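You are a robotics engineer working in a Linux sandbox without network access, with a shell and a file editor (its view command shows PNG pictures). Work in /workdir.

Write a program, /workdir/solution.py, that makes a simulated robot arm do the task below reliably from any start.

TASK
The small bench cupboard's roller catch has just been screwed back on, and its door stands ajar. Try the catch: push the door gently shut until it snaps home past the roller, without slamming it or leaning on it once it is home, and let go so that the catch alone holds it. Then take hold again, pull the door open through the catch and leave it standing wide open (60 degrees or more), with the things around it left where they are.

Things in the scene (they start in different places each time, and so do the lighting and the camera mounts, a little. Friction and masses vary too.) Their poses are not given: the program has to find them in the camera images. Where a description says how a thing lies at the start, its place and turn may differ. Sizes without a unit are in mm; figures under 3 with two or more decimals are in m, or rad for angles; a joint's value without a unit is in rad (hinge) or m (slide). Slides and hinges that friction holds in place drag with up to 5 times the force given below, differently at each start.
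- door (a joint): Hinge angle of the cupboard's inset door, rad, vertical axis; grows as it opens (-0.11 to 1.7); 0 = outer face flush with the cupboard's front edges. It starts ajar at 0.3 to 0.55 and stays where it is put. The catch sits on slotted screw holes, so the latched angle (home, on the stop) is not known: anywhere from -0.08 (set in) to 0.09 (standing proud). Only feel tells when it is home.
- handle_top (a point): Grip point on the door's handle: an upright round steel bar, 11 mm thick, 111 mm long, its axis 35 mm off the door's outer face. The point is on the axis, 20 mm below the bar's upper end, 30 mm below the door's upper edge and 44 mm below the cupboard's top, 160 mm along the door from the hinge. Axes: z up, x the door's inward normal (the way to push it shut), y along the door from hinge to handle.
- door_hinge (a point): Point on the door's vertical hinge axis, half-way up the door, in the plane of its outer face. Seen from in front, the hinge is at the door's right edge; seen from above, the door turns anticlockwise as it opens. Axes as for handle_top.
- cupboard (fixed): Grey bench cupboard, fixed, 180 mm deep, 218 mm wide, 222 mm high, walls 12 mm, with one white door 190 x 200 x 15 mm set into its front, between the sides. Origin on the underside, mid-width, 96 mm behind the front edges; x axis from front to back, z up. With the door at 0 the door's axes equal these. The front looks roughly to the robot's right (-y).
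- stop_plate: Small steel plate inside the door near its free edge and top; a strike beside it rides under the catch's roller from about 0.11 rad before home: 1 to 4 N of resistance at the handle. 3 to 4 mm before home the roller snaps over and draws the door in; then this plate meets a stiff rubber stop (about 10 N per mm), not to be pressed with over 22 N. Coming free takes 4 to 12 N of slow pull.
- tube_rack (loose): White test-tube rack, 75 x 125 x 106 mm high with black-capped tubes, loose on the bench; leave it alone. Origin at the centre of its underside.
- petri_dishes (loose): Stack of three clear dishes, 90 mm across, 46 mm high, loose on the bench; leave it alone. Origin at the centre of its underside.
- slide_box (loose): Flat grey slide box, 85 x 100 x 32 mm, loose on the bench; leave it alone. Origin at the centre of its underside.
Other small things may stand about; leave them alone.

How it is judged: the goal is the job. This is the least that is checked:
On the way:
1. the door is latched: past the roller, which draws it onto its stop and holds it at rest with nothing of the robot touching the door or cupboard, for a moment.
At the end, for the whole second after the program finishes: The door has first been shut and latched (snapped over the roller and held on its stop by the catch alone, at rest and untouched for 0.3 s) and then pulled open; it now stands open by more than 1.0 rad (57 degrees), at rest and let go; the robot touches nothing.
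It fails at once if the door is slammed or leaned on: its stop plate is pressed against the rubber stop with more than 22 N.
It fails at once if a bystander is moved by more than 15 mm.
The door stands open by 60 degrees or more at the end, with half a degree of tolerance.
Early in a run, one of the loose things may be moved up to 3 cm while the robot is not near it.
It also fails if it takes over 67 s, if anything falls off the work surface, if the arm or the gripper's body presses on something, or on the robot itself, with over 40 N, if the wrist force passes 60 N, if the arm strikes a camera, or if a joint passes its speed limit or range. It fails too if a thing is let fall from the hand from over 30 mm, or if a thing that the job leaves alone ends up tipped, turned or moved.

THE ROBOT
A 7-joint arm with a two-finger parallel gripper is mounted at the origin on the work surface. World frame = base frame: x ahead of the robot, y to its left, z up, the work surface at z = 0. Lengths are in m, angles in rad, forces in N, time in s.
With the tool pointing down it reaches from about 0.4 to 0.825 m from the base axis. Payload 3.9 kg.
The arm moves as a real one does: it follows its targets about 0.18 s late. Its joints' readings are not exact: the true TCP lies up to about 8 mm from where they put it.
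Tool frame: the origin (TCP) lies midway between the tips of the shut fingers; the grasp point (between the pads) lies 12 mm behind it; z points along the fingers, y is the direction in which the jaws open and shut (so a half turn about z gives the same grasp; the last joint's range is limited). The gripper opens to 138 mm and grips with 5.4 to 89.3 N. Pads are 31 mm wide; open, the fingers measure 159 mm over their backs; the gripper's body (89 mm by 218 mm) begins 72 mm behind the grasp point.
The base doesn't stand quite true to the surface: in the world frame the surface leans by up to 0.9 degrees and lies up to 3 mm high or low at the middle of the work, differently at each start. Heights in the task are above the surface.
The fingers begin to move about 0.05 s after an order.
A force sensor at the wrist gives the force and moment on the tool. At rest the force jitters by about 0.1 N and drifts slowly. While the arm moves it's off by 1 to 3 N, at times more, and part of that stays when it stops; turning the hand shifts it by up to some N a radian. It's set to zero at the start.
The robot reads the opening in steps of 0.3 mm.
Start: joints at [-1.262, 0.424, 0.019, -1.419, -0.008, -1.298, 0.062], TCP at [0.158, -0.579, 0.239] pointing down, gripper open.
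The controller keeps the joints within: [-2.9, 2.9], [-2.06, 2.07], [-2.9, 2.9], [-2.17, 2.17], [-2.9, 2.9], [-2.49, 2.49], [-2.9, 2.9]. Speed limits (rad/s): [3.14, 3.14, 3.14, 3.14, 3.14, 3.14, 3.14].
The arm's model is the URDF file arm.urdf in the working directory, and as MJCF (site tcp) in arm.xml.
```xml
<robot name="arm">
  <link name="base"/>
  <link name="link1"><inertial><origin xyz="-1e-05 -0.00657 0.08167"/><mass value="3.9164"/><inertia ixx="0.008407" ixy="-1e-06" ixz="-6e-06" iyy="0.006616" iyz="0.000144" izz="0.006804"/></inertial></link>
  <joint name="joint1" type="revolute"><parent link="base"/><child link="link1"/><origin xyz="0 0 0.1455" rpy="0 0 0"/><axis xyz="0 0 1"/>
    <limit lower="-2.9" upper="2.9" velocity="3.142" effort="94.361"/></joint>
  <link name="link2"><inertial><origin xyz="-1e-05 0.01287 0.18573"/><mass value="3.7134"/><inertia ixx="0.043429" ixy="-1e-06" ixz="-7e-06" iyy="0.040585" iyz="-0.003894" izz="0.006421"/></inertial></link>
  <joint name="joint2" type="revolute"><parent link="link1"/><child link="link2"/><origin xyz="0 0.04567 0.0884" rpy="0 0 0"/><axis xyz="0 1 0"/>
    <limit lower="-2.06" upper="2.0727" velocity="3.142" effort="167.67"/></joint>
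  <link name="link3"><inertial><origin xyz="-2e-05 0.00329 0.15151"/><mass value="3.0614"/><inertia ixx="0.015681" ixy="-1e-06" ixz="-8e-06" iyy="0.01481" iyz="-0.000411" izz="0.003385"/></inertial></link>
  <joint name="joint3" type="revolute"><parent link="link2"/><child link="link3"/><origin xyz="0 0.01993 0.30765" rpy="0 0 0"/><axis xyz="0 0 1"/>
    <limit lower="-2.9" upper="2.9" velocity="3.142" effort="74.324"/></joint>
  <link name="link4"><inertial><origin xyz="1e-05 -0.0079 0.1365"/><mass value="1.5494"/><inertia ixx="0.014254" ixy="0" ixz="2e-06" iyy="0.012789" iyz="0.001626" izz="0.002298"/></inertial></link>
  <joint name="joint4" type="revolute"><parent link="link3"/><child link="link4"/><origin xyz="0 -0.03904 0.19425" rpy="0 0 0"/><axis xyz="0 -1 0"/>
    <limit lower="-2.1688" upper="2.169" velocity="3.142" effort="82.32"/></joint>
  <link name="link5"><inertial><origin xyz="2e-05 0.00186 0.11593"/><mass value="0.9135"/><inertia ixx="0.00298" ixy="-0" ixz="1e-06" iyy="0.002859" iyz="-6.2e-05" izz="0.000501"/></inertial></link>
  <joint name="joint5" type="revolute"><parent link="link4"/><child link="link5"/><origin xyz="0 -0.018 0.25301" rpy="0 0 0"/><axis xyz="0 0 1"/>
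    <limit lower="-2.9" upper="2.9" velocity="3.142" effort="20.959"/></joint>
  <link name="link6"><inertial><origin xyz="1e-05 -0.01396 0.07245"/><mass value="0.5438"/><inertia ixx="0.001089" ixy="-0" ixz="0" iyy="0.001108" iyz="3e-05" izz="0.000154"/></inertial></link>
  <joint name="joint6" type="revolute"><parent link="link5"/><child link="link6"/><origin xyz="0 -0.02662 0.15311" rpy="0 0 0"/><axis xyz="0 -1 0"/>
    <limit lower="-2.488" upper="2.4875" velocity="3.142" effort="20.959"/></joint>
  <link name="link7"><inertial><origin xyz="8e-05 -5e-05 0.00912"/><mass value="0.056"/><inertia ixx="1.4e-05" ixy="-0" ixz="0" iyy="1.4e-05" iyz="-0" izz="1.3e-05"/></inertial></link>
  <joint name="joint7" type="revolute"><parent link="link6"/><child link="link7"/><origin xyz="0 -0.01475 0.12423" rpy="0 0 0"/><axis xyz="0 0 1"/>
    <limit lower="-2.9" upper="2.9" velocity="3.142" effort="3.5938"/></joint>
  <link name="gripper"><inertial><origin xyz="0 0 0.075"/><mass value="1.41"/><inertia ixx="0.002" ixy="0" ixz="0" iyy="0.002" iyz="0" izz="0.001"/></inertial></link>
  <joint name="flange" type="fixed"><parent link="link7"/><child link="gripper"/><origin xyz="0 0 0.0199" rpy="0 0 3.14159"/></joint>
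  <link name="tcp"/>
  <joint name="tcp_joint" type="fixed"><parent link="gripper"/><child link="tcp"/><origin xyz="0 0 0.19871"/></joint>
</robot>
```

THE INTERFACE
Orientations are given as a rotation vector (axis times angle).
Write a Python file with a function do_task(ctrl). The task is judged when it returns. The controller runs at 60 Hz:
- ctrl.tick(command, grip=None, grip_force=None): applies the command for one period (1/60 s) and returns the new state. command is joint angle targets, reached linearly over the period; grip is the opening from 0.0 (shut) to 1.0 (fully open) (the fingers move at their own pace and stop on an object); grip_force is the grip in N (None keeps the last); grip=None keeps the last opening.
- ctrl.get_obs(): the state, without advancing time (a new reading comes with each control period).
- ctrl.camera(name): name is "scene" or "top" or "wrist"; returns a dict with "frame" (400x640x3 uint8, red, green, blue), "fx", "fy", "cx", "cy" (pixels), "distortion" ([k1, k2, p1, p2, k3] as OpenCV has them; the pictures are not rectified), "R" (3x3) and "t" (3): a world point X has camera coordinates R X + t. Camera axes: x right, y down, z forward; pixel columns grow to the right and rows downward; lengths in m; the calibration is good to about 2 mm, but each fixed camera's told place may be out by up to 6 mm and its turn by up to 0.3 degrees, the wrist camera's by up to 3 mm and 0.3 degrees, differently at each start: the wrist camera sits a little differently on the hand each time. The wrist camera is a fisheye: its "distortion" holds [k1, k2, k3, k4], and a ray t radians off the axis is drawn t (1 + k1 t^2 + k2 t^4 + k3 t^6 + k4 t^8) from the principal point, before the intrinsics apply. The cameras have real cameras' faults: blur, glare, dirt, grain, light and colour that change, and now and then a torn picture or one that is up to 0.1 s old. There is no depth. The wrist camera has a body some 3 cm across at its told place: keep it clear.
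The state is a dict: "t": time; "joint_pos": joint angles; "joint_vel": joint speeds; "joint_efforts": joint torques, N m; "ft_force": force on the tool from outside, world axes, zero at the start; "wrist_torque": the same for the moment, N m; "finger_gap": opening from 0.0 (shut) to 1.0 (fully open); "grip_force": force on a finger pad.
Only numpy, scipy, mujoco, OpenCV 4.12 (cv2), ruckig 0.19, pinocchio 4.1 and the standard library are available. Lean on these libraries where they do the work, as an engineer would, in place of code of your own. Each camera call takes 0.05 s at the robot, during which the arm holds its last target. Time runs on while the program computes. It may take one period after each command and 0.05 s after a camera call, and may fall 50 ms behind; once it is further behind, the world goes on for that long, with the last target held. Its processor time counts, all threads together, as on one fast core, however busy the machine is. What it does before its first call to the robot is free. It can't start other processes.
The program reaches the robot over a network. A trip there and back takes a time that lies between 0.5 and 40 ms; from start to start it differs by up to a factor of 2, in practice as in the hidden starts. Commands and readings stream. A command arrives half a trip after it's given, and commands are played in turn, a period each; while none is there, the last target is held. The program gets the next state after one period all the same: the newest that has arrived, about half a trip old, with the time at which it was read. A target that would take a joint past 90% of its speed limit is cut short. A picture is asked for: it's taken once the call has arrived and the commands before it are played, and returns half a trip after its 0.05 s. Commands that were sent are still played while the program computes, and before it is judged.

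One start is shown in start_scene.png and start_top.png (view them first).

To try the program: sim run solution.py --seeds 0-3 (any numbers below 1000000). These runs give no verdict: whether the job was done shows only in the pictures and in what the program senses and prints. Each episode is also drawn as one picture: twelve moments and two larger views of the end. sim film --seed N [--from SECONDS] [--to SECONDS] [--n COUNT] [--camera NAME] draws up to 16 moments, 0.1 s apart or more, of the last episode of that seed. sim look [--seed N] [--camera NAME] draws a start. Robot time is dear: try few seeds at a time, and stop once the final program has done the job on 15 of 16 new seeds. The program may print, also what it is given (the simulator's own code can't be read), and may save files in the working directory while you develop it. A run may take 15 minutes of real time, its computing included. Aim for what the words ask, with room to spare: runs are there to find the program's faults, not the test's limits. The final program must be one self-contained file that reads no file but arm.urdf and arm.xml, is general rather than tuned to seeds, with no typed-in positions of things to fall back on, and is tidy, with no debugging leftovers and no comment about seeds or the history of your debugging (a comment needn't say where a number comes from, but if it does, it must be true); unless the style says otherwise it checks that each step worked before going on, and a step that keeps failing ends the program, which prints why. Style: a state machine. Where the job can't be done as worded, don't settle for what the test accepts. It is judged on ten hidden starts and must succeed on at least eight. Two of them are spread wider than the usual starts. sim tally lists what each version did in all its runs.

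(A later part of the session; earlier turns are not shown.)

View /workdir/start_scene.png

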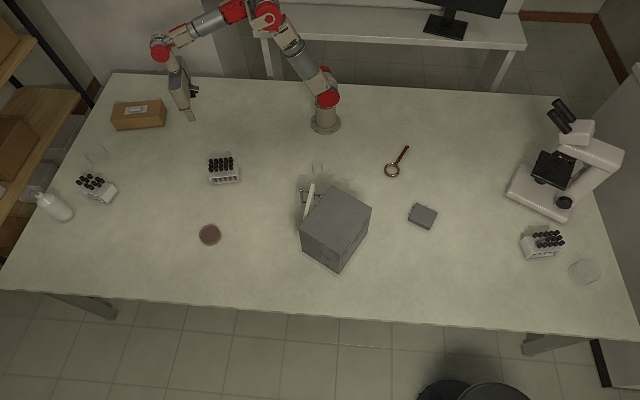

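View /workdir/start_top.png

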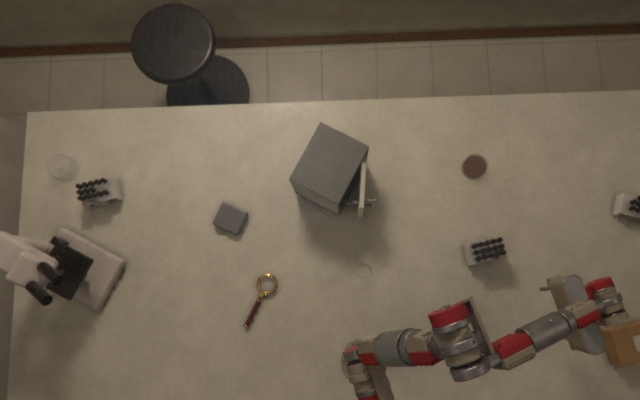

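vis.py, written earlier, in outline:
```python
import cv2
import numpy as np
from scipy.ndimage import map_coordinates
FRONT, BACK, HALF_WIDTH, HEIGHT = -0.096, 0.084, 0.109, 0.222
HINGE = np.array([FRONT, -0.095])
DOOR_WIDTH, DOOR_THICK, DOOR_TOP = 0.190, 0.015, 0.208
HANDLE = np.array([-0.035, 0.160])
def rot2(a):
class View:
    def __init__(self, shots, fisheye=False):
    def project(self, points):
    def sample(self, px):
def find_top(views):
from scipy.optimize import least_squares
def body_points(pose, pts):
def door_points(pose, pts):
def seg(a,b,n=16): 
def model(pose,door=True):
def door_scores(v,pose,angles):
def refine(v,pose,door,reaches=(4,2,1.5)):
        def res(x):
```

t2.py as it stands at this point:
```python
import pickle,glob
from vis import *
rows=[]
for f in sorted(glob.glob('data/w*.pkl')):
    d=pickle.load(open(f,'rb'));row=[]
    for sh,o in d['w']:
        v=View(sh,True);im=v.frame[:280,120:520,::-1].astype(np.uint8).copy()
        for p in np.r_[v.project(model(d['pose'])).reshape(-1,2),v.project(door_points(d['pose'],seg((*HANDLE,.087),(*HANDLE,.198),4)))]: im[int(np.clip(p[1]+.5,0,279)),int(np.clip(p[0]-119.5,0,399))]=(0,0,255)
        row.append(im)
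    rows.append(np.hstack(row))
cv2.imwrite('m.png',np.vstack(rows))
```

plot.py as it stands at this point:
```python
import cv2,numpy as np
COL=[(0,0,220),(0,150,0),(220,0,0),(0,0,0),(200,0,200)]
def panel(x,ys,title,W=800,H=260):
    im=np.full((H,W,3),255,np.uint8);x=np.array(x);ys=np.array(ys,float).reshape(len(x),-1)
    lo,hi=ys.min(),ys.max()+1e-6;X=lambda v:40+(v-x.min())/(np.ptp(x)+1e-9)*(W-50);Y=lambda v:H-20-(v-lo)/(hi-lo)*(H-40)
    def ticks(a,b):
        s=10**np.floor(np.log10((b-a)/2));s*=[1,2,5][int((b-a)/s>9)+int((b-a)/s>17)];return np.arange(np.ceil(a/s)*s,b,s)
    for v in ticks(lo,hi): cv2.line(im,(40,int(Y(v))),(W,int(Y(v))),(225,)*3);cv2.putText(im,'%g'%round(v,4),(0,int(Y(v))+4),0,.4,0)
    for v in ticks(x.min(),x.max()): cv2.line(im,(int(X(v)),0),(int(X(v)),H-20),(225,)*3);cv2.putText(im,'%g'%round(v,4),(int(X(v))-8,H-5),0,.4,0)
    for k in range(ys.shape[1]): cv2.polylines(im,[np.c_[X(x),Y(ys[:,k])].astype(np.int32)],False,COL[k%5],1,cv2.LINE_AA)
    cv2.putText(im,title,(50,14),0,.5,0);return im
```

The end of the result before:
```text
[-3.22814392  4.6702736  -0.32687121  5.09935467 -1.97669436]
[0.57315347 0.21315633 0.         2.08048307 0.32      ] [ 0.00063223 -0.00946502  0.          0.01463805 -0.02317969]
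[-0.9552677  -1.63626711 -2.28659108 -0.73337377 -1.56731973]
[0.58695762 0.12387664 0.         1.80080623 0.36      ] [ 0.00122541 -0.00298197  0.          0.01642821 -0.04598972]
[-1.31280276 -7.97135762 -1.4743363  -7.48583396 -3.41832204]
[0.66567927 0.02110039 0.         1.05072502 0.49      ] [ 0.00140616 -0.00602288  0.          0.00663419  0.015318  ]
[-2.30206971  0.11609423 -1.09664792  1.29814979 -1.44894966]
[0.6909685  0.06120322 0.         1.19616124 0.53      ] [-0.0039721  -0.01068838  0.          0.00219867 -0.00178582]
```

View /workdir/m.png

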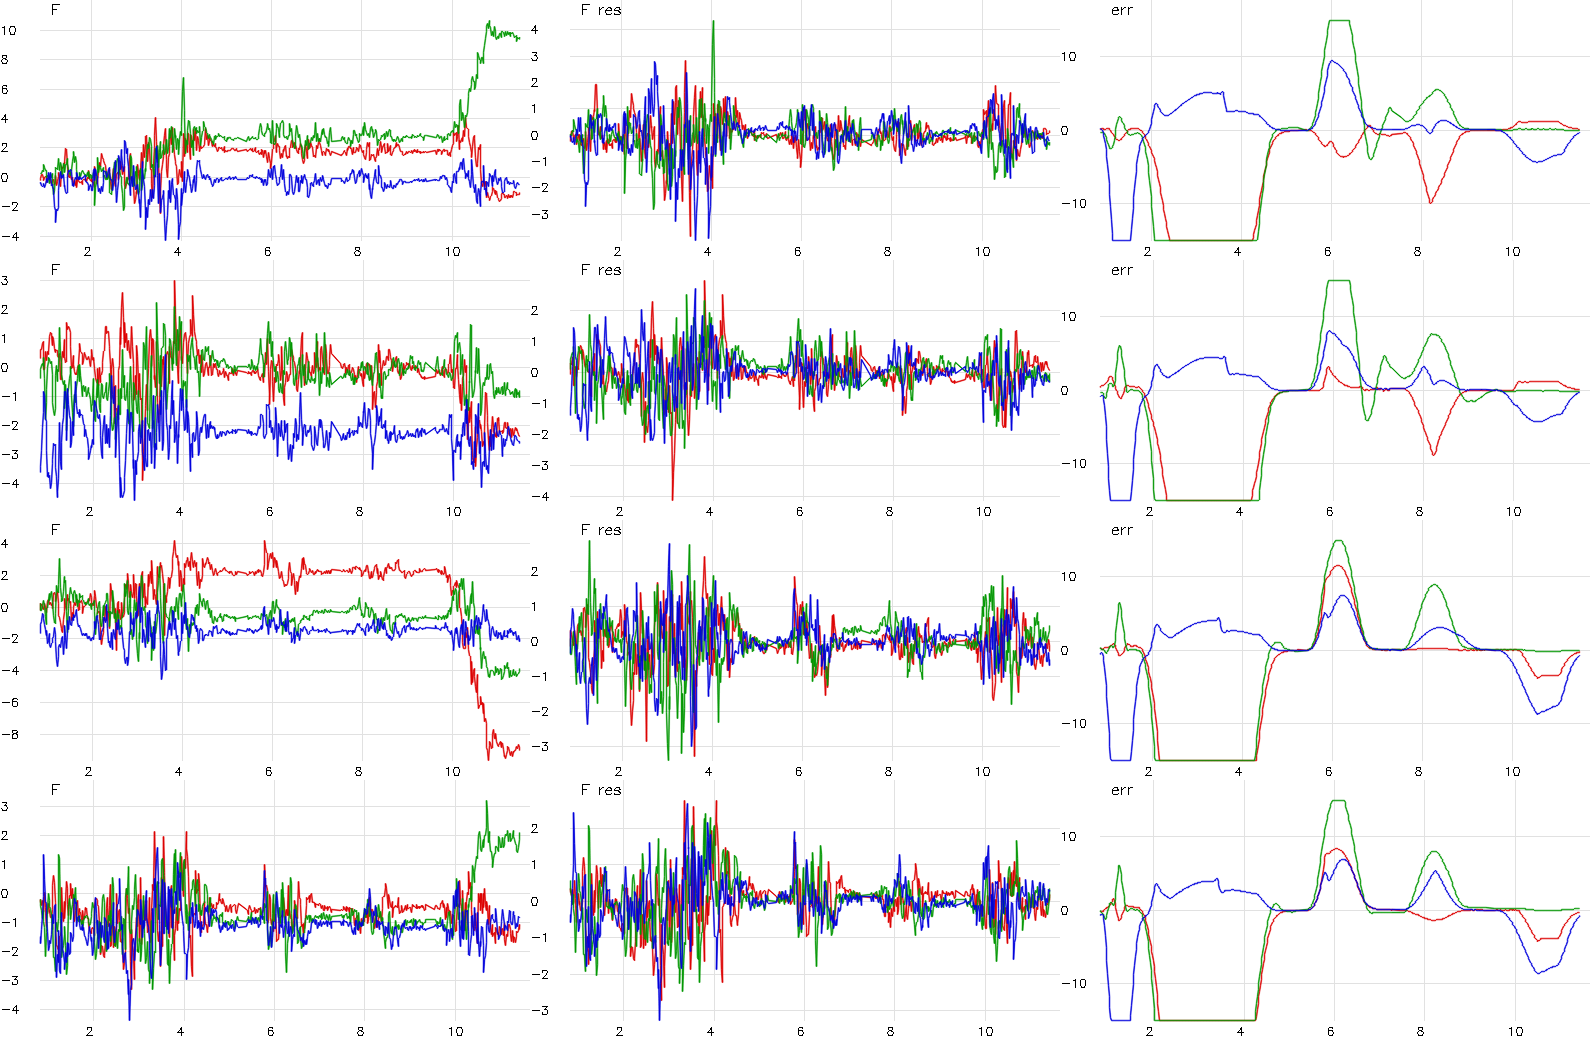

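```bash
cd /workdir; cat > t2.py <<'E'
import pickle,glob
from vis import *
rows=[]
for f in sorted(glob.glob('data/w*.pkl')):
    d=pickle.load(open(f,'rb'))
    v=View(d['w'][3][0],True);p=refine(v,d['pose'],True,(8,5,3,2))
    ang=np.arange(0.15,0.75,0.005);s=door_scores(v,p,ang);print(p[4],ang[s.argmax()],s.max(),d['pose'][4])
    im=v.frame[60:250,130:350,::-1];im=cv2.resize(im*255/np.percentile(im,99.5),None,fx=3.6,fy=3.6,interpolation=cv2.INTER_CUBIC).clip(0,255).astype(np.uint8)
    for q in np.r_[v.project(model(p)).reshape(-1,2),v.project(door_points(p,np.r_[seg((*HANDLE,.087),(*HANDLE,.198),3),[(*HANDLE,.198),(0,.19,.208),(0,.19,.008),(0,0,.208)]]))]: cv2.circle(im,tuple(((q-[130,60]+.5)*3.6).astype(int)),1,(0,0,255),-1)
    rows.append(im)
cv2.imwrite('m.png',np.vstack([np.hstack(rows[:2]),np.hstack(rows[2:])]))
E
python t2.py
```

View /workdir/m.png

```text
0.2968203053021429 0.30500000000000016 0.36470196 0.3200000000000002
0.3140102764246649 0.3600000000000002 0.36485037 0.3600000000000002
0.5053180003604217 0.5100000000000003 0.33390296 0.4900000000000003
0.5282141837584953 0.5200000000000004 0.35791522 0.5300000000000004
```

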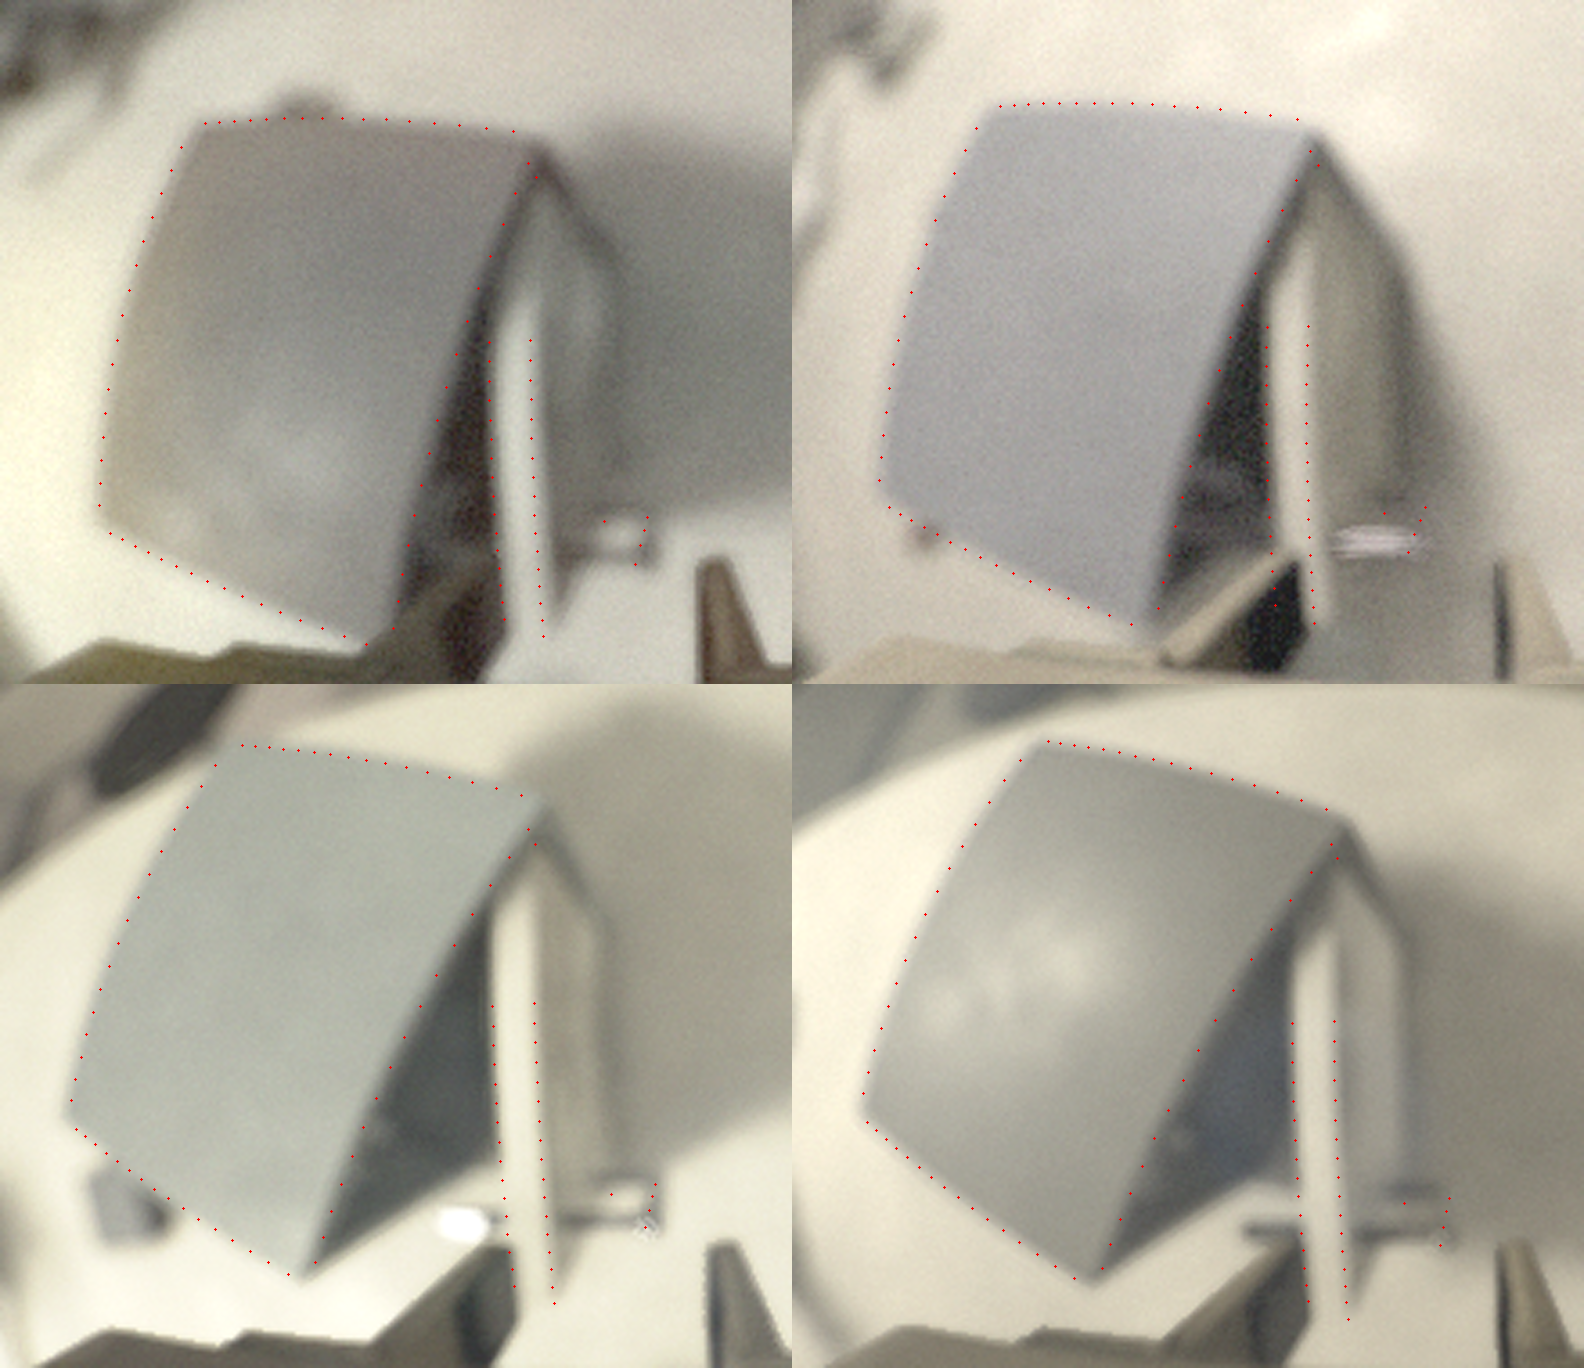

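```bash
cd /workdir; cat > solution.py <<'E'
"""Try a cupboard's roller catch: shut the door, let go, then pull it wide open.

The fixed cameras find the cupboard, the wrist camera refines it in the arm's
own coordinates, and the wrist force tells when the door is home. The hand
points down and holds the top of the handle with its jaws along the door.
"""
from collections import deque
from dataclasses import dataclass, replace

import cv2
import mujoco
import numpy as np
from ruckig import InputParameter, Ruckig, Synchronization, Trajectory
from scipy.optimize import least_squares

DT = 1 / 60
TIME_LIMIT = 67.0
MAX_TRIES = 3

# Cupboard frame: origin on the hinge axis at bench height, x to the back, y towards the handle.
BODY_X, BODY_Y, BODY_TOP = (0.0, 0.180), (-0.014, 0.204), 0.222
# Door frame: the cupboard frame turned by the door angle.
DOOR_WIDTH, DOOR_THICKNESS, DOOR_TOP = 0.190, 0.015, 0.208
HANDLE_BAR = 0.011
HOME_RANGE = (-0.08, 0.09)
# TCP in the door frame when holding the handle: 4 mm outboard of the bar's axis, so that the
# fingers clear the cupboard's top even when the door is set in.
GRIP_XY, GRIP_Z = np.array([-0.039, 0.160]), 0.168
CLEAR_Z = 0.26  # the fingers pass over the cupboard at this height
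SURVEY_POINT = (0.010, 0.225, CLEAR_Z)  # from here the wrist camera sees the whole top

FULL_GAP, OPEN_GAP = 0.138, 0.045
LIGHT_GRIP, FIRM_GRIP = 8.0, 40.0

SWING_SPEED, CREEP_SPEED = 0.30, 0.022  # rad/s of the door
OPEN_ANGLE = np.radians(72)


class StepFailed(Exception):
    """A step's check did not pass; `resume` names the state to try again from, if any."""

    def __init__(self, why, resume=None):
        super().__init__(why)
        self.resume = resume


def rot2(angle):
    c, s = np.cos(angle), np.sin(angle)
    return np.array([[c, -s], [s, c]])


def line(a, b, count=16):
    """Evenly spaced points between a and b, without the ends."""
    return np.linspace(a, b, count + 2)[1:-1]


# ---------------------------------------------------------------- vision

@dataclass
class Cupboard:
    """Foot of the hinge axis, the cupboard's heading, and the door angle."""
    x: float
    y: float
    z: float
    yaw: float
    door: float

    def to_world(self, points, angle=0.0):
        """World positions of points given in the frame of a door standing at `angle`."""
        points = np.asarray(points, float)
        xy = points[..., :2] @ rot2(self.yaw + angle).T + (self.x, self.y)
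        return np.concatenate([xy, points[..., 2:] + self.z], axis=-1)


TOP_CORNERS = [(BODY_X[i], BODY_Y[j], BODY_TOP) for i, j in ((0, 0), (0, 1), (1, 1), (1, 0))]
TOP_EDGES = np.array([line(TOP_CORNERS[i - 1], TOP_CORNERS[i]) for i in range(4)])


def along_door(*depths):
    """Lines along the door at the height of its upper edge, at given depths behind its face."""
    return np.array([line((x, 0.07, DOOR_TOP), (x, DOOR_WIDTH, DOOR_TOP)) for x in depths])


class View:
    """A camera's picture with its calibration; the median of three drops torn frames."""

    def __init__(self, ctrl, name):
        shots = [ctrl.camera(name) for _ in range(3)]
        shot = shots[-1]
        self.lens = cv2.fisheye if name == "wrist" else cv2
        self.R, self.t = np.array(shot["R"]), np.array(shot["t"])
        self.K = np.array([[shot["fx"], 0, shot["cx"]], [0, shot["fy"], shot["cy"]], [0, 0, 1]])
        self.distortion = np.array(shot["distortion"], float)
        a, b, c = (s["frame"] for s in shots)
        median = np.maximum(np.minimum(a, b), np.minimum(np.maximum(a, b), c))
        self.image = cv2.GaussianBlur(median.astype(np.float32) + 10, (0, 0), 0.8)

    def project(self, points):
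        local = (points.reshape(-1, 3) @ self.R.T + self.t)[:, None]
        pixels = self.lens.projectPoints(local, np.zeros(3), np.zeros(3), self.K, self.distortion)
        return pixels[0].reshape(points.shape[:-1] + (2,))

    def sample(self, pixels):
        return cv2.remap(self.image, pixels.astype(np.float32), None, cv2.INTER_LINEAR,
                         borderMode=cv2.BORDER_REPLICATE)


def search_top(views):
    """Search the arm's workspace for the rectangle of the cupboard's top."""
    cell, size = 0.004, 240
    ticks = (np.arange(size) - (size - 1) / 2) * cell
    grid = np.stack(np.meshgrid(ticks, ticks), axis=-1)
    middle = np.array([0.6, 0.0])  # of the arm's reach, straight ahead
    plane = np.dstack([grid + middle, np.full((size, size), BODY_TOP)])
    plans = [np.log(view.sample(view.project(plane))) for view in views]
    half_x, half_y = (round(np.ptp(span) / cell / 2) for span in (BODY_X, BODY_Y))

    def outline_score(image):
        gx = np.linalg.norm(cv2.Sobel(image, -1, 1, 0, scale=1 / 8), axis=2)
        gy = np.linalg.norm(cv2.Sobel(image, -1, 0, 1, scale=1 / 8), axis=2)
        ends = cv2.blur(np.maximum(gx - gy, 0) / (gx + 0.04), (1, 2 * half_y - 3))
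        sides = cv2.blur(np.maximum(gy - gx, 0) / (gy + 0.04), (2 * half_x - 3, 1))
        edges = [np.roll(ends, half_x, 1), np.roll(ends, -half_x, 1),
                 np.roll(sides, half_y, 0), np.roll(sides, -half_y, 0)]
        score = np.mean(np.sqrt(np.maximum(edges, 0)), axis=0) ** 2
        # The dilation lets cameras whose calibrations disagree vote for the same place.
        return cv2.dilate(score, np.ones((5, 5))) + 0.2 * score

    candidates = []
    for degrees in np.arange(20, 161, 2.5):  # the front looks roughly to -y
        turn = cv2.getRotationMatrix2D(((size - 1) / 2,) * 2, degrees, 1)
        score = sum(outline_score(cv2.warpAffine(plan, turn, (size, size),
                                                 borderMode=cv2.BORDER_REPLICATE))
                    for plan in plans)
        best = np.unravel_index(np.argmax(score), score.shape)
        yaw = np.radians(degrees)
        hinge = middle + rot2(yaw) @ (grid[best] - (np.mean(BODY_X), np.mean(BODY_Y)))
        candidates.append((score[best], Cupboard(*hinge, 0.0, yaw, 0.0)))
    return max(candidates, key=lambda candidate: candidate[0])[1]


def fit_top(view, cupboard, fields, reaches):
    """Fit `fields` of the pose to the top's edges, looking `reaches` pixels to either side.

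    Returns the pose and the share of edge points that agree with it.
    """
    def posed(values):
        return replace(cupboard, **dict(zip(fields, values)))

    values = [getattr(cupboard, field) for field in fields]
    for reach in reaches:
        pixels = view.project(posed(values).to_world(TOP_EDGES))
        normals = (np.gradient(pixels, axis=1)[..., ::-1] * (1, -1)).reshape(-1, 1, 2)
        normals /= np.linalg.norm(normals, axis=-1, keepdims=True)
        offsets = np.arange(-reach, reach + 0.1, 0.25)
        probes = pixels.reshape(-1, 1, 2) + offsets[:, None] * normals
        left, right = view.sample(probes - normals), view.sample(probes + normals)
        step = np.linalg.norm(left - right, axis=-1)
        peak = step.argmax(axis=1)
        contrast = step.max(axis=1) / left.mean(axis=(1, 2))
        weights = contrast / (contrast + 0.08) * ((peak > 0) & (peak < len(offsets) - 1))
        hits = probes[np.arange(len(peak)), peak]

        def misses(trial):
            model = view.project(posed(trial).to_world(TOP_EDGES)).reshape(-1, 2)
            return np.sum((model - hits) * normals[:, 0], axis=1)

        values = least_squares(lambda trial: weights * misses(trial), values,
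                               loss="cauchy", f_scale=0.5, max_nfev=12).x
    return posed(values), np.mean((np.abs(misses(values)) < 1.2) & (weights > 0))


def door_scores(view, cupboard, angles):
    """How much the door's upper edge, at each angle, stands out as a bright strip."""
    margin = 0.004
    strip = along_door(-margin, margin, DOOR_THICKNESS - margin, DOOR_THICKNESS + margin)
    pixels = view.project(np.array([cupboard.to_world(strip, angle) for angle in angles]))
    light = np.log(view.sample(pixels.reshape(len(angles), -1, 2)).mean(axis=-1))
    light = light.reshape(pixels.shape[:-1])
    outer, inner = (np.tanh((light[:, a] - light[:, b]) / 0.2).mean(axis=1)
                    for a, b in ((1, 0), (2, 3)))
    return np.minimum(outer, inner) + 0.5 * (outer + inner)


# ---------------------------------------------------------------- arm

def profile(start, goal, speed, acceleration):
    """Jerk-limited positions from rest at `start` to rest at `goal`, one per period."""
    start, goal, speed, acceleration = np.atleast_1d(start, goal, speed, acceleration)
    request = InputParameter(len(start))
    request.current_position, request.target_position = start.tolist(), goal.tolist()
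    request.max_velocity, request.max_acceleration = speed.tolist(), acceleration.tolist()
    request.max_jerk = (4.0 * acceleration).tolist()
    request.synchronization = Synchronization.Phase
    path = Trajectory(len(start))
    Ruckig(len(start)).calculate(request, path)
    for t in np.arange(DT, path.duration + DT, DT):
        yield np.array(path.at_time(min(t, path.duration))[0])


class Arm:
    """Moves the downward-pointing hand by position and yaw, and reads the force on it."""

    def __init__(self, ctrl):
        self.ctrl = ctrl
        self.model = mujoco.MjModel.from_xml_path("arm.xml")
        self.data = mujoco.MjData(self.model)
        self.obs = ctrl.get_obs()
        self.joints = np.array(self.obs["joint_pos"])
        self.target, turn = self.forward(self.joints)
        self.yaw = np.arctan2(turn[1, 0], turn[0, 0])
        self.grip, self.grip_force = 1.0, LIGHT_GRIP
        # The sensor's offset has a part fixed in the world and a part that turns with the hand.
        self.world_bias, self.hand_bias = np.zeros(3), np.zeros(2)
        self.forces = deque([np.zeros(3)], maxlen=5)

    def forward(self, joints):
        self.data.qpos[:] = joints
        mujoco.mj_kinematics(self.model, self.data)
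        return self.data.site_xpos[0].copy(), self.data.site_xmat[0].reshape(3, 3).copy()

    def inverse(self, position, yaw):
        """Damped Newton steps from the last solution; joint 3 stays where it is."""
        c, s = np.cos(yaw), np.sin(yaw)
        wanted = np.array([[c, s, 0], [s, -c, 0], [0, 0, -1]])
        joints, jacobian = self.joints.copy(), np.zeros((6, 7))
        for _ in range(3):
            at, turn = self.forward(joints)
            mujoco.mj_comPos(self.model, self.data)
            mujoco.mj_jacSite(self.model, self.data, jacobian[:3], jacobian[3:], 0)
            jacobian[:, 2] = 0
            error = np.r_[position - at, cv2.Rodrigues(wanted @ turn.T)[0].ravel()]
            joints += jacobian.T @ np.linalg.solve(jacobian @ jacobian.T + 1e-5 * np.eye(6), error)
        low, high = self.model.jnt_range.T
        if np.linalg.norm(error) > 0.002 or np.any((joints < low + 0.02) | (joints > high - 0.02)):
            raise StepFailed(f"{np.round(position, 3)} is out of the arm's reach")
        return joints

    def step(self, position, yaw):
        self.joints = self.inverse(position, yaw)
        self.target, self.yaw = np.array(position), yaw
        self.obs = self.ctrl.tick(self.joints, self.grip, self.grip_force)
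        self.tcp, self.turn = self.forward(self.obs["joint_pos"])
        self.forces.append(self.obs["ft_force"] - self.world_bias - self.turn[:, :2] @ self.hand_bias)

    @property
    def force(self):
        return np.mean(self.forces, axis=0)

    @property
    def gap(self):
        return self.obs["finger_gap"] * FULL_GAP

    def set_jaws(self, gap, force):
        self.grip, self.grip_force = gap / FULL_GAP, force

    def wait(self, seconds):
        for _ in range(round(seconds / DT)):
            self.step(self.target, self.yaw)

    def settle(self):
        """Wait until the hand has stayed at its target for a moment, or for 2 s."""
        still = 0.0
        for _ in range(round(2.0 / DT)):
            self.step(self.target, self.yaw)
            still = still + DT if np.linalg.norm(self.tcp - self.target) < 0.0007 else 0.0
            if still > 0.2:
                return

    def move(self, position, yaw, speed=0.35, max_force=np.inf):
        """Move along an arc about the base. Stops and returns False if the force passes the limit."""
        def polar(p, heading):
            return np.hypot(p[0], p[1]), np.arctan2(p[1], p[0]), p[2], heading

        for radius, bearing, z, heading in profile(polar(self.target, self.yaw), polar(position, yaw),
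                                                   [speed, 2 * speed, speed, 1.2],
                                                   [0.6, 1.0, 0.6, 2.5]):
            self.step([radius * np.cos(bearing), radius * np.sin(bearing), z], heading)
            if np.linalg.norm(self.force) > max_force:
                return False
        return True

    def read_at_rest(self):
        """The raw force, averaged, and the hand's x and y axes."""
        readings = []
        for _ in range(15):
            self.step(self.target, self.yaw)
            readings.append(self.obs["ft_force"])
        return np.mean(readings, axis=0), self.turn[:, :2]

    def tare(self, other=None):
        """Zero the force. A reading taken at another yaw also gives the part that turns."""
        force, axes = self.read_at_rest()
        if other is not None:
            self.hand_bias = np.linalg.lstsq(axes - other[1], force - other[0], rcond=None)[0]
        self.world_bias = force - axes @ self.hand_bias
        self.forces.extend([np.zeros(3)] * self.forces.maxlen)


class DoorHand:
    """Carries the hand round the hinge, giving way to forces that do not turn the door."""

    GIVE = 0.0003  # m/s per N
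    DEADBAND = 0.7  # N

    def __init__(self, arm, cupboard):
        self.arm, self.cupboard = arm, cupboard
        self.angle = cupboard.door
        self.grip = np.r_[GRIP_XY, GRIP_Z]

    @property
    def yaw(self):
        """The hand's yaw: jaws along the door, wrist camera on the outside."""
        return self.cupboard.yaw + self.angle - np.pi

    @property
    def position(self):
        return self.cupboard.to_world(self.grip, self.angle)

    @property
    def radius(self):
        return np.hypot(*self.grip[:2])

    @property
    def reached(self):
        """The door angle that the hand has really reached."""
        tangent = self.axes[:, 1]
        return self.angle + tangent @ (self.arm.tcp - self.position)[:2] / self.radius

    @property
    def axes(self):
        """Columns: away from the hinge, and the way the door opens."""
        return rot2(self.cupboard.yaw + self.angle + np.arctan2(self.grip[1], self.grip[0]))

    @property
    def push(self):
        """The force with which the hand pushes the door shut; negative when it pulls."""
        return self.axes[:, 1] @ self.arm.force[:2]

    def give(self, force):
        """How far to yield to `force` in one period."""
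        excess = force - np.clip(force, -self.DEADBAND, self.DEADBAND)
        return self.GIVE * DT * np.clip(excess, -20, 20)

    def step(self, angle):
        force = self.arm.force
        if np.linalg.norm(force) > 30:
            raise StepFailed(f"the door binds: {np.linalg.norm(force):.0f} N on the hand")
        self.grip[:2] *= 1 + self.give(self.axes[:, 0] @ force[:2]) / self.radius
        self.grip[2] += self.give(force[2])
        self.angle = angle
        self.arm.step(self.position, self.yaw)

    def swing(self, goal, speed):
        """Turn the door towards `goal`, yielding the push after each period."""
        for (angle,) in profile(self.angle, goal, speed, 0.6):
            self.step(angle)
            yield self.push

    def relax(self, seconds):
        """Give way in every direction, so that the hand stops loading the door."""
        for _ in range(round(seconds / DT)):
            self.step(self.angle + self.give(self.push) / self.radius)


# ---------------------------------------------------------------- the job

class CatchTrial:
    """State machine: each state does one step, checks it, and returns the next state."""

    def __init__(self, ctrl):
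        self.ctrl = ctrl
        self.arm = Arm(ctrl)
        self.cupboard = None
        self.hand = None
        self.home = None

    def run(self):
        state, failures = self.locate, {}
        while state is not None:
            try:
                state = state()
            except StepFailed as failure:
                name = state.__name__
                failures[name] = failures.get(name, 0) + 1
                self.say(f"{name} failed: {failure}")
                if failure.resume is None or failures[name] >= MAX_TRIES:
                    self.say("giving up")
                    return
                state = failure.resume

    def say(self, text):
        print(f"[{self.arm.obs['t']:5.1f} s] {text}")

    def locate(self):
        """Find the cupboard and its door in the fixed cameras."""
        views = [View(self.ctrl, name) for name in ("top", "scene")]
        rough = search_top(views)
        poses, shares = zip(*(fit_top(view, rough, ("x", "y", "yaw"), (4, 2, 2)) for view in views))
        angles = np.arange(0.15, 0.75, 0.01)
        scores = sum(door_scores(view, pose, angles) for view, pose in zip(views, poses))
        x, y, yaw = np.mean([(pose.x, pose.y, pose.yaw) for pose in poses], axis=0)
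        self.cupboard = Cupboard(x, y, 0.0, yaw, angles[scores.argmax()])
        self.say(f"{self.cupboard} {shares} {scores.max()}")
        return self.survey

    def survey(self):
        """Look down on the cupboard with the wrist camera and refine its pose."""
        arm, cupboard = self.arm, self.cupboard
        arm.set_jaws(OPEN_GAP, LIGHT_GRIP)
        arm.move([*arm.target[:2], CLEAR_Z], arm.yaw)
        arm.move(cupboard.to_world(SURVEY_POINT, cupboard.door), cupboard.yaw + cupboard.door - np.pi / 2)
        arm.settle()
        self.survey_reading = arm.read_at_rest()
        view = View(self.ctrl, "wrist")
        pose, _ = fit_top(view, cupboard, ("x", "y", "yaw"), (12, 8))
        pose, share = fit_top(view, pose, ("x", "y", "z", "yaw"), (6, 4, 3))
        angles = cupboard.door + np.arange(-0.15, 0.15, 0.004)
        scores = door_scores(view, pose, angles)
        self.cupboard = replace(pose, door=angles[scores.argmax()])
        self.say(f"{self.cupboard} {share} {scores.max()}")
        return self.reach

    def reach(self):
        """Lower the open fingers round the handle."""
        arm = self.arm
        hand = self.hand = DoorHand(arm, self.cupboard)
        arm.move([*hand.position[:2], CLEAR_Z - 0.025], hand.yaw)
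        arm.settle()
        arm.tare(self.survey_reading)
        if not arm.move(hand.position, hand.yaw, speed=0.05, max_force=7):
            raise StepFailed("the fingers met something on the way down")
        arm.settle()
        return self.take_hold

    def close_jaws(self):
        arm = self.arm
        arm.tare()
        arm.set_jaws(0.0, LIGHT_GRIP)
        self.hand.relax(1.2)
        arm.set_jaws(0.0, FIRM_GRIP)
        self.hand.relax(0.5)
        self.say(f"gap {arm.gap} {self.hand.grip} {arm.force}")
        if abs(arm.gap - HANDLE_BAR) > 0.004:
            raise StepFailed("no handle")

    def open_jaws(self):
        self.arm.set_jaws(OPEN_GAP, LIGHT_GRIP)
        self.arm.wait(1.0)

    def take_hold(self):
        self.close_jaws()
        return self.shut

    def shut(self):
        hand = self.hand
        for push in hand.swing(HOME_RANGE[1] + 0.11, SWING_SPEED / 2):
            pass
        drawn = False
        for push in hand.swing(HOME_RANGE[0] - 0.06, CREEP_SPEED):
            drawn = drawn or push < -1.5
            if push > (2 if drawn else 7.5):
                break
        self.say(f"home {hand.reached} {drawn} {push}")
        hand.relax(0.8)
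        self.home = hand.reached
        return self.let_go

    def let_go(self):
        self.open_jaws()
        self.arm.wait(1.0)
        return self.unlatch

    def unlatch(self):
        hand = self.hand
        self.close_jaws()
        pull = -min(hand.swing(self.home + 0.12, 2 * CREEP_SPEED))
        self.say(f"pull {pull}")
        return self.swing_open

    def swing_open(self):
        hand = self.hand
        for push in hand.swing(OPEN_ANGLE, SWING_SPEED):
            pass
        hand.relax(0.8)
        self.say(f"{hand.reached} {hand.grip}")
        return self.withdraw

    def withdraw(self):
        arm = self.arm
        self.open_jaws()
        arm.move([*arm.target[:2], CLEAR_Z], arm.yaw, speed=0.08)
        return self.inspect

    def inspect(self):
        arm, cupboard = self.arm, self.cupboard
        angle = self.hand.angle
        arm.move(cupboard.to_world(SURVEY_POINT, angle), cupboard.yaw + angle - np.pi / 2)
        arm.settle()
        view = View(self.ctrl, "wrist")
        angles = np.arange(0.3, 1.7, 0.005)
        scores = door_scores(view, cupboard, angles)
        self.say(f"door {np.degrees(angles[scores.argmax()])} {scores.max()}")


def do_task(ctrl):
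    CatchTrial(ctrl).run()
E
cat > wrap.txt <<'E'

import pickle as _pk
_orig=do_task
class _C:
    def __init__(s,c): s.c=c;s.log=[];s.pics=[];s.job=None
    def get_obs(s): return s.c.get_obs()
    def camera(s,n):
        r=s.c.camera(n);s.pics.append((n,r));return r
    def tick(s,q,g=None,f=None):
        o=s.c.tick(q,g,f);j=s.job;h=j.hand
        e=dict(o,q=np.array(q),F=j.arm.force,cmd=j.arm.target,tcp=getattr(j.arm,'tcp',j.arm.target))
        if h: e.update(angle=h.angle,reached=h.reached,push=h.push,rad=h.axes[:,0]@j.arm.force[:2],grip=h.grip.copy())
        s.log.append(e);return o
def do_task(ctrl):
    c=_C(ctrl);c.job=CatchTrial(c)
    try: c.job.run()
    finally:
        n='data/r%03d_%03d.pkl'%(c.job.cupboard.x*1000,c.job.cupboard.yaw*100)
        _pk.dump((c.log,c.pics),open(n,'wb'));print(n)
E
cat solution.py wrap.txt > dev.py; sim run dev.py --seeds 0-1
cat > t4.py <<'E'
import pickle,sys
from plot import *
rows=[]
for f in sys.argv[1:]:
    L=[l for l in pickle.load(open(f,'rb'))[0] if 'angle' in l];g=lambda k:np.array([l[k] for l in L]);t=g('t')
    m=(g('angle')<.25)
    rows.append(np.hstack([panel(t,np.c_[g('push'),g('rad'),g('F')[:,2],g('finger_gap')*13.8],f+' push rad z gap',900,300),panel(g('reached')[m]*164,g('push')[m],'push vs mm',700,300)]))
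    if len(sys.argv)<4: rows.append(np.hstack([panel(t,np.clip(np.c_[(g('reached')-g('angle'))*164,(g('grip')-g('grip')[0])[:,1:]*1e3],-6,6),'lag mm, grip y z',900,300),panel(g('angle')[m]*164,g('push')[m],'push vs cmd',700,300)]))
cv2.imwrite('m.png',np.vstack(rows))
E
python t4.py data/r*.pkl
```

View /workdir/m.png

```text
seed 0: ran (49.05 s, 0.6 s of it while the program computed)
  peaks (forces smoothed over 0.04 s; joint_speed as a share of its limit): {'wrist_N': 14.92, 'joint_speed': 0.4}
  printed:
    [  0.0 s] Cupboard(x=np.float64(0.6651900356524045), y=np.float64(0.021106749231090724), z=0.0, yaw=np.float64(1.0471034124674068), door=np.float64(0.5000000000000003)) (np.float64(0.96875), np.float64(0.90625)) 2.7300925254821777
    [  5.3 s] Cupboard(x=np.float64(0.6676359336860412), y=np.float64(0.0129608232286452), z=np.float64(0.0047439334883571495), yaw=np.float64(1.0455587418629837), door=np.float64(0.5020000000000004)) 0.828125 1.6497180461883545
    [ 12.2 s] gap 0.010367553423462714 [-0.03876108  0.15901981  0.16799307] [5.06734022 0.28554796 1.99237608]
    [ 28.5 s] home -0.06401649406668666 False 7.536132990479392
    [ 33.2 s] gap 0.010367553423462714 [-0.03881664  0.15924774  0.16974497] [ 0.05548794 -0.35008899 -0.17907947]
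    [ 36.8 s] pull 7.04535541533877
    [ 42.3 s] 1.2602110516277125 [-0.03786255  0.15533354  0.16833142]
    [ 47.5 s] door 73.62507667431083 1.4109103679656982
    data/r667_104.pkl
seed 1: ran (43.82 s, 0.49 s of it while the program computed)
  peaks (forces smoothed over 0.04 s; joint_speed as a share of its limit): {'wrist_N': 20.16, 'joint_speed': 0.42}
  printed:
    [  0.0 s] Cupboard(x=np.float64(0.5732259977125596), y=np.float64(0.21313668402396413), z=0.0, yaw=np.float64(2.0779002439404834), door=np.float64(0.3300000000000002)) (np.float64(0.6875), np.float64(0.9375)) 3.611802577972412
    [  5.2 s] Cupboard(x=np.float64(0.5742217144022156), y=np.float64(0.20365318442861424), z=np.float64(-1.7927812960782707e-05), yaw=np.float64(2.0836740496510684), door=np.float64(0.3160000000000003)) 0.8125 1.7695577144622803
    [ 12.3 s] gap 0.010367553423462714 [-0.03899512  0.15997999  0.168     ] [ 0.41615054  0.05410143 -0.30674251]
    [ 23.6 s] home 0.012068789413415798 False 7.519263579659763
    [ 28.3 s] gap 0.010367553423462714 [-0.03861387  0.15841587  0.16627372] [ 0.57429412 -0.25736623 -0.483013  ]
    [ 31.7 s] pull 5.173171046343029
    [ 37.0 s] 1.2629641521632282 [-0.03898998  0.1599589   0.16286413]
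    [ 42.3 s] door 73.33859777674543 1.8365695476531982
    data/r574_208.pkl
seed 0 drawn, picture: /workdir/pics/film_14_0.png
seed 1 drawn, picture: /workdir/pics/film_14_1.png
2 run
```

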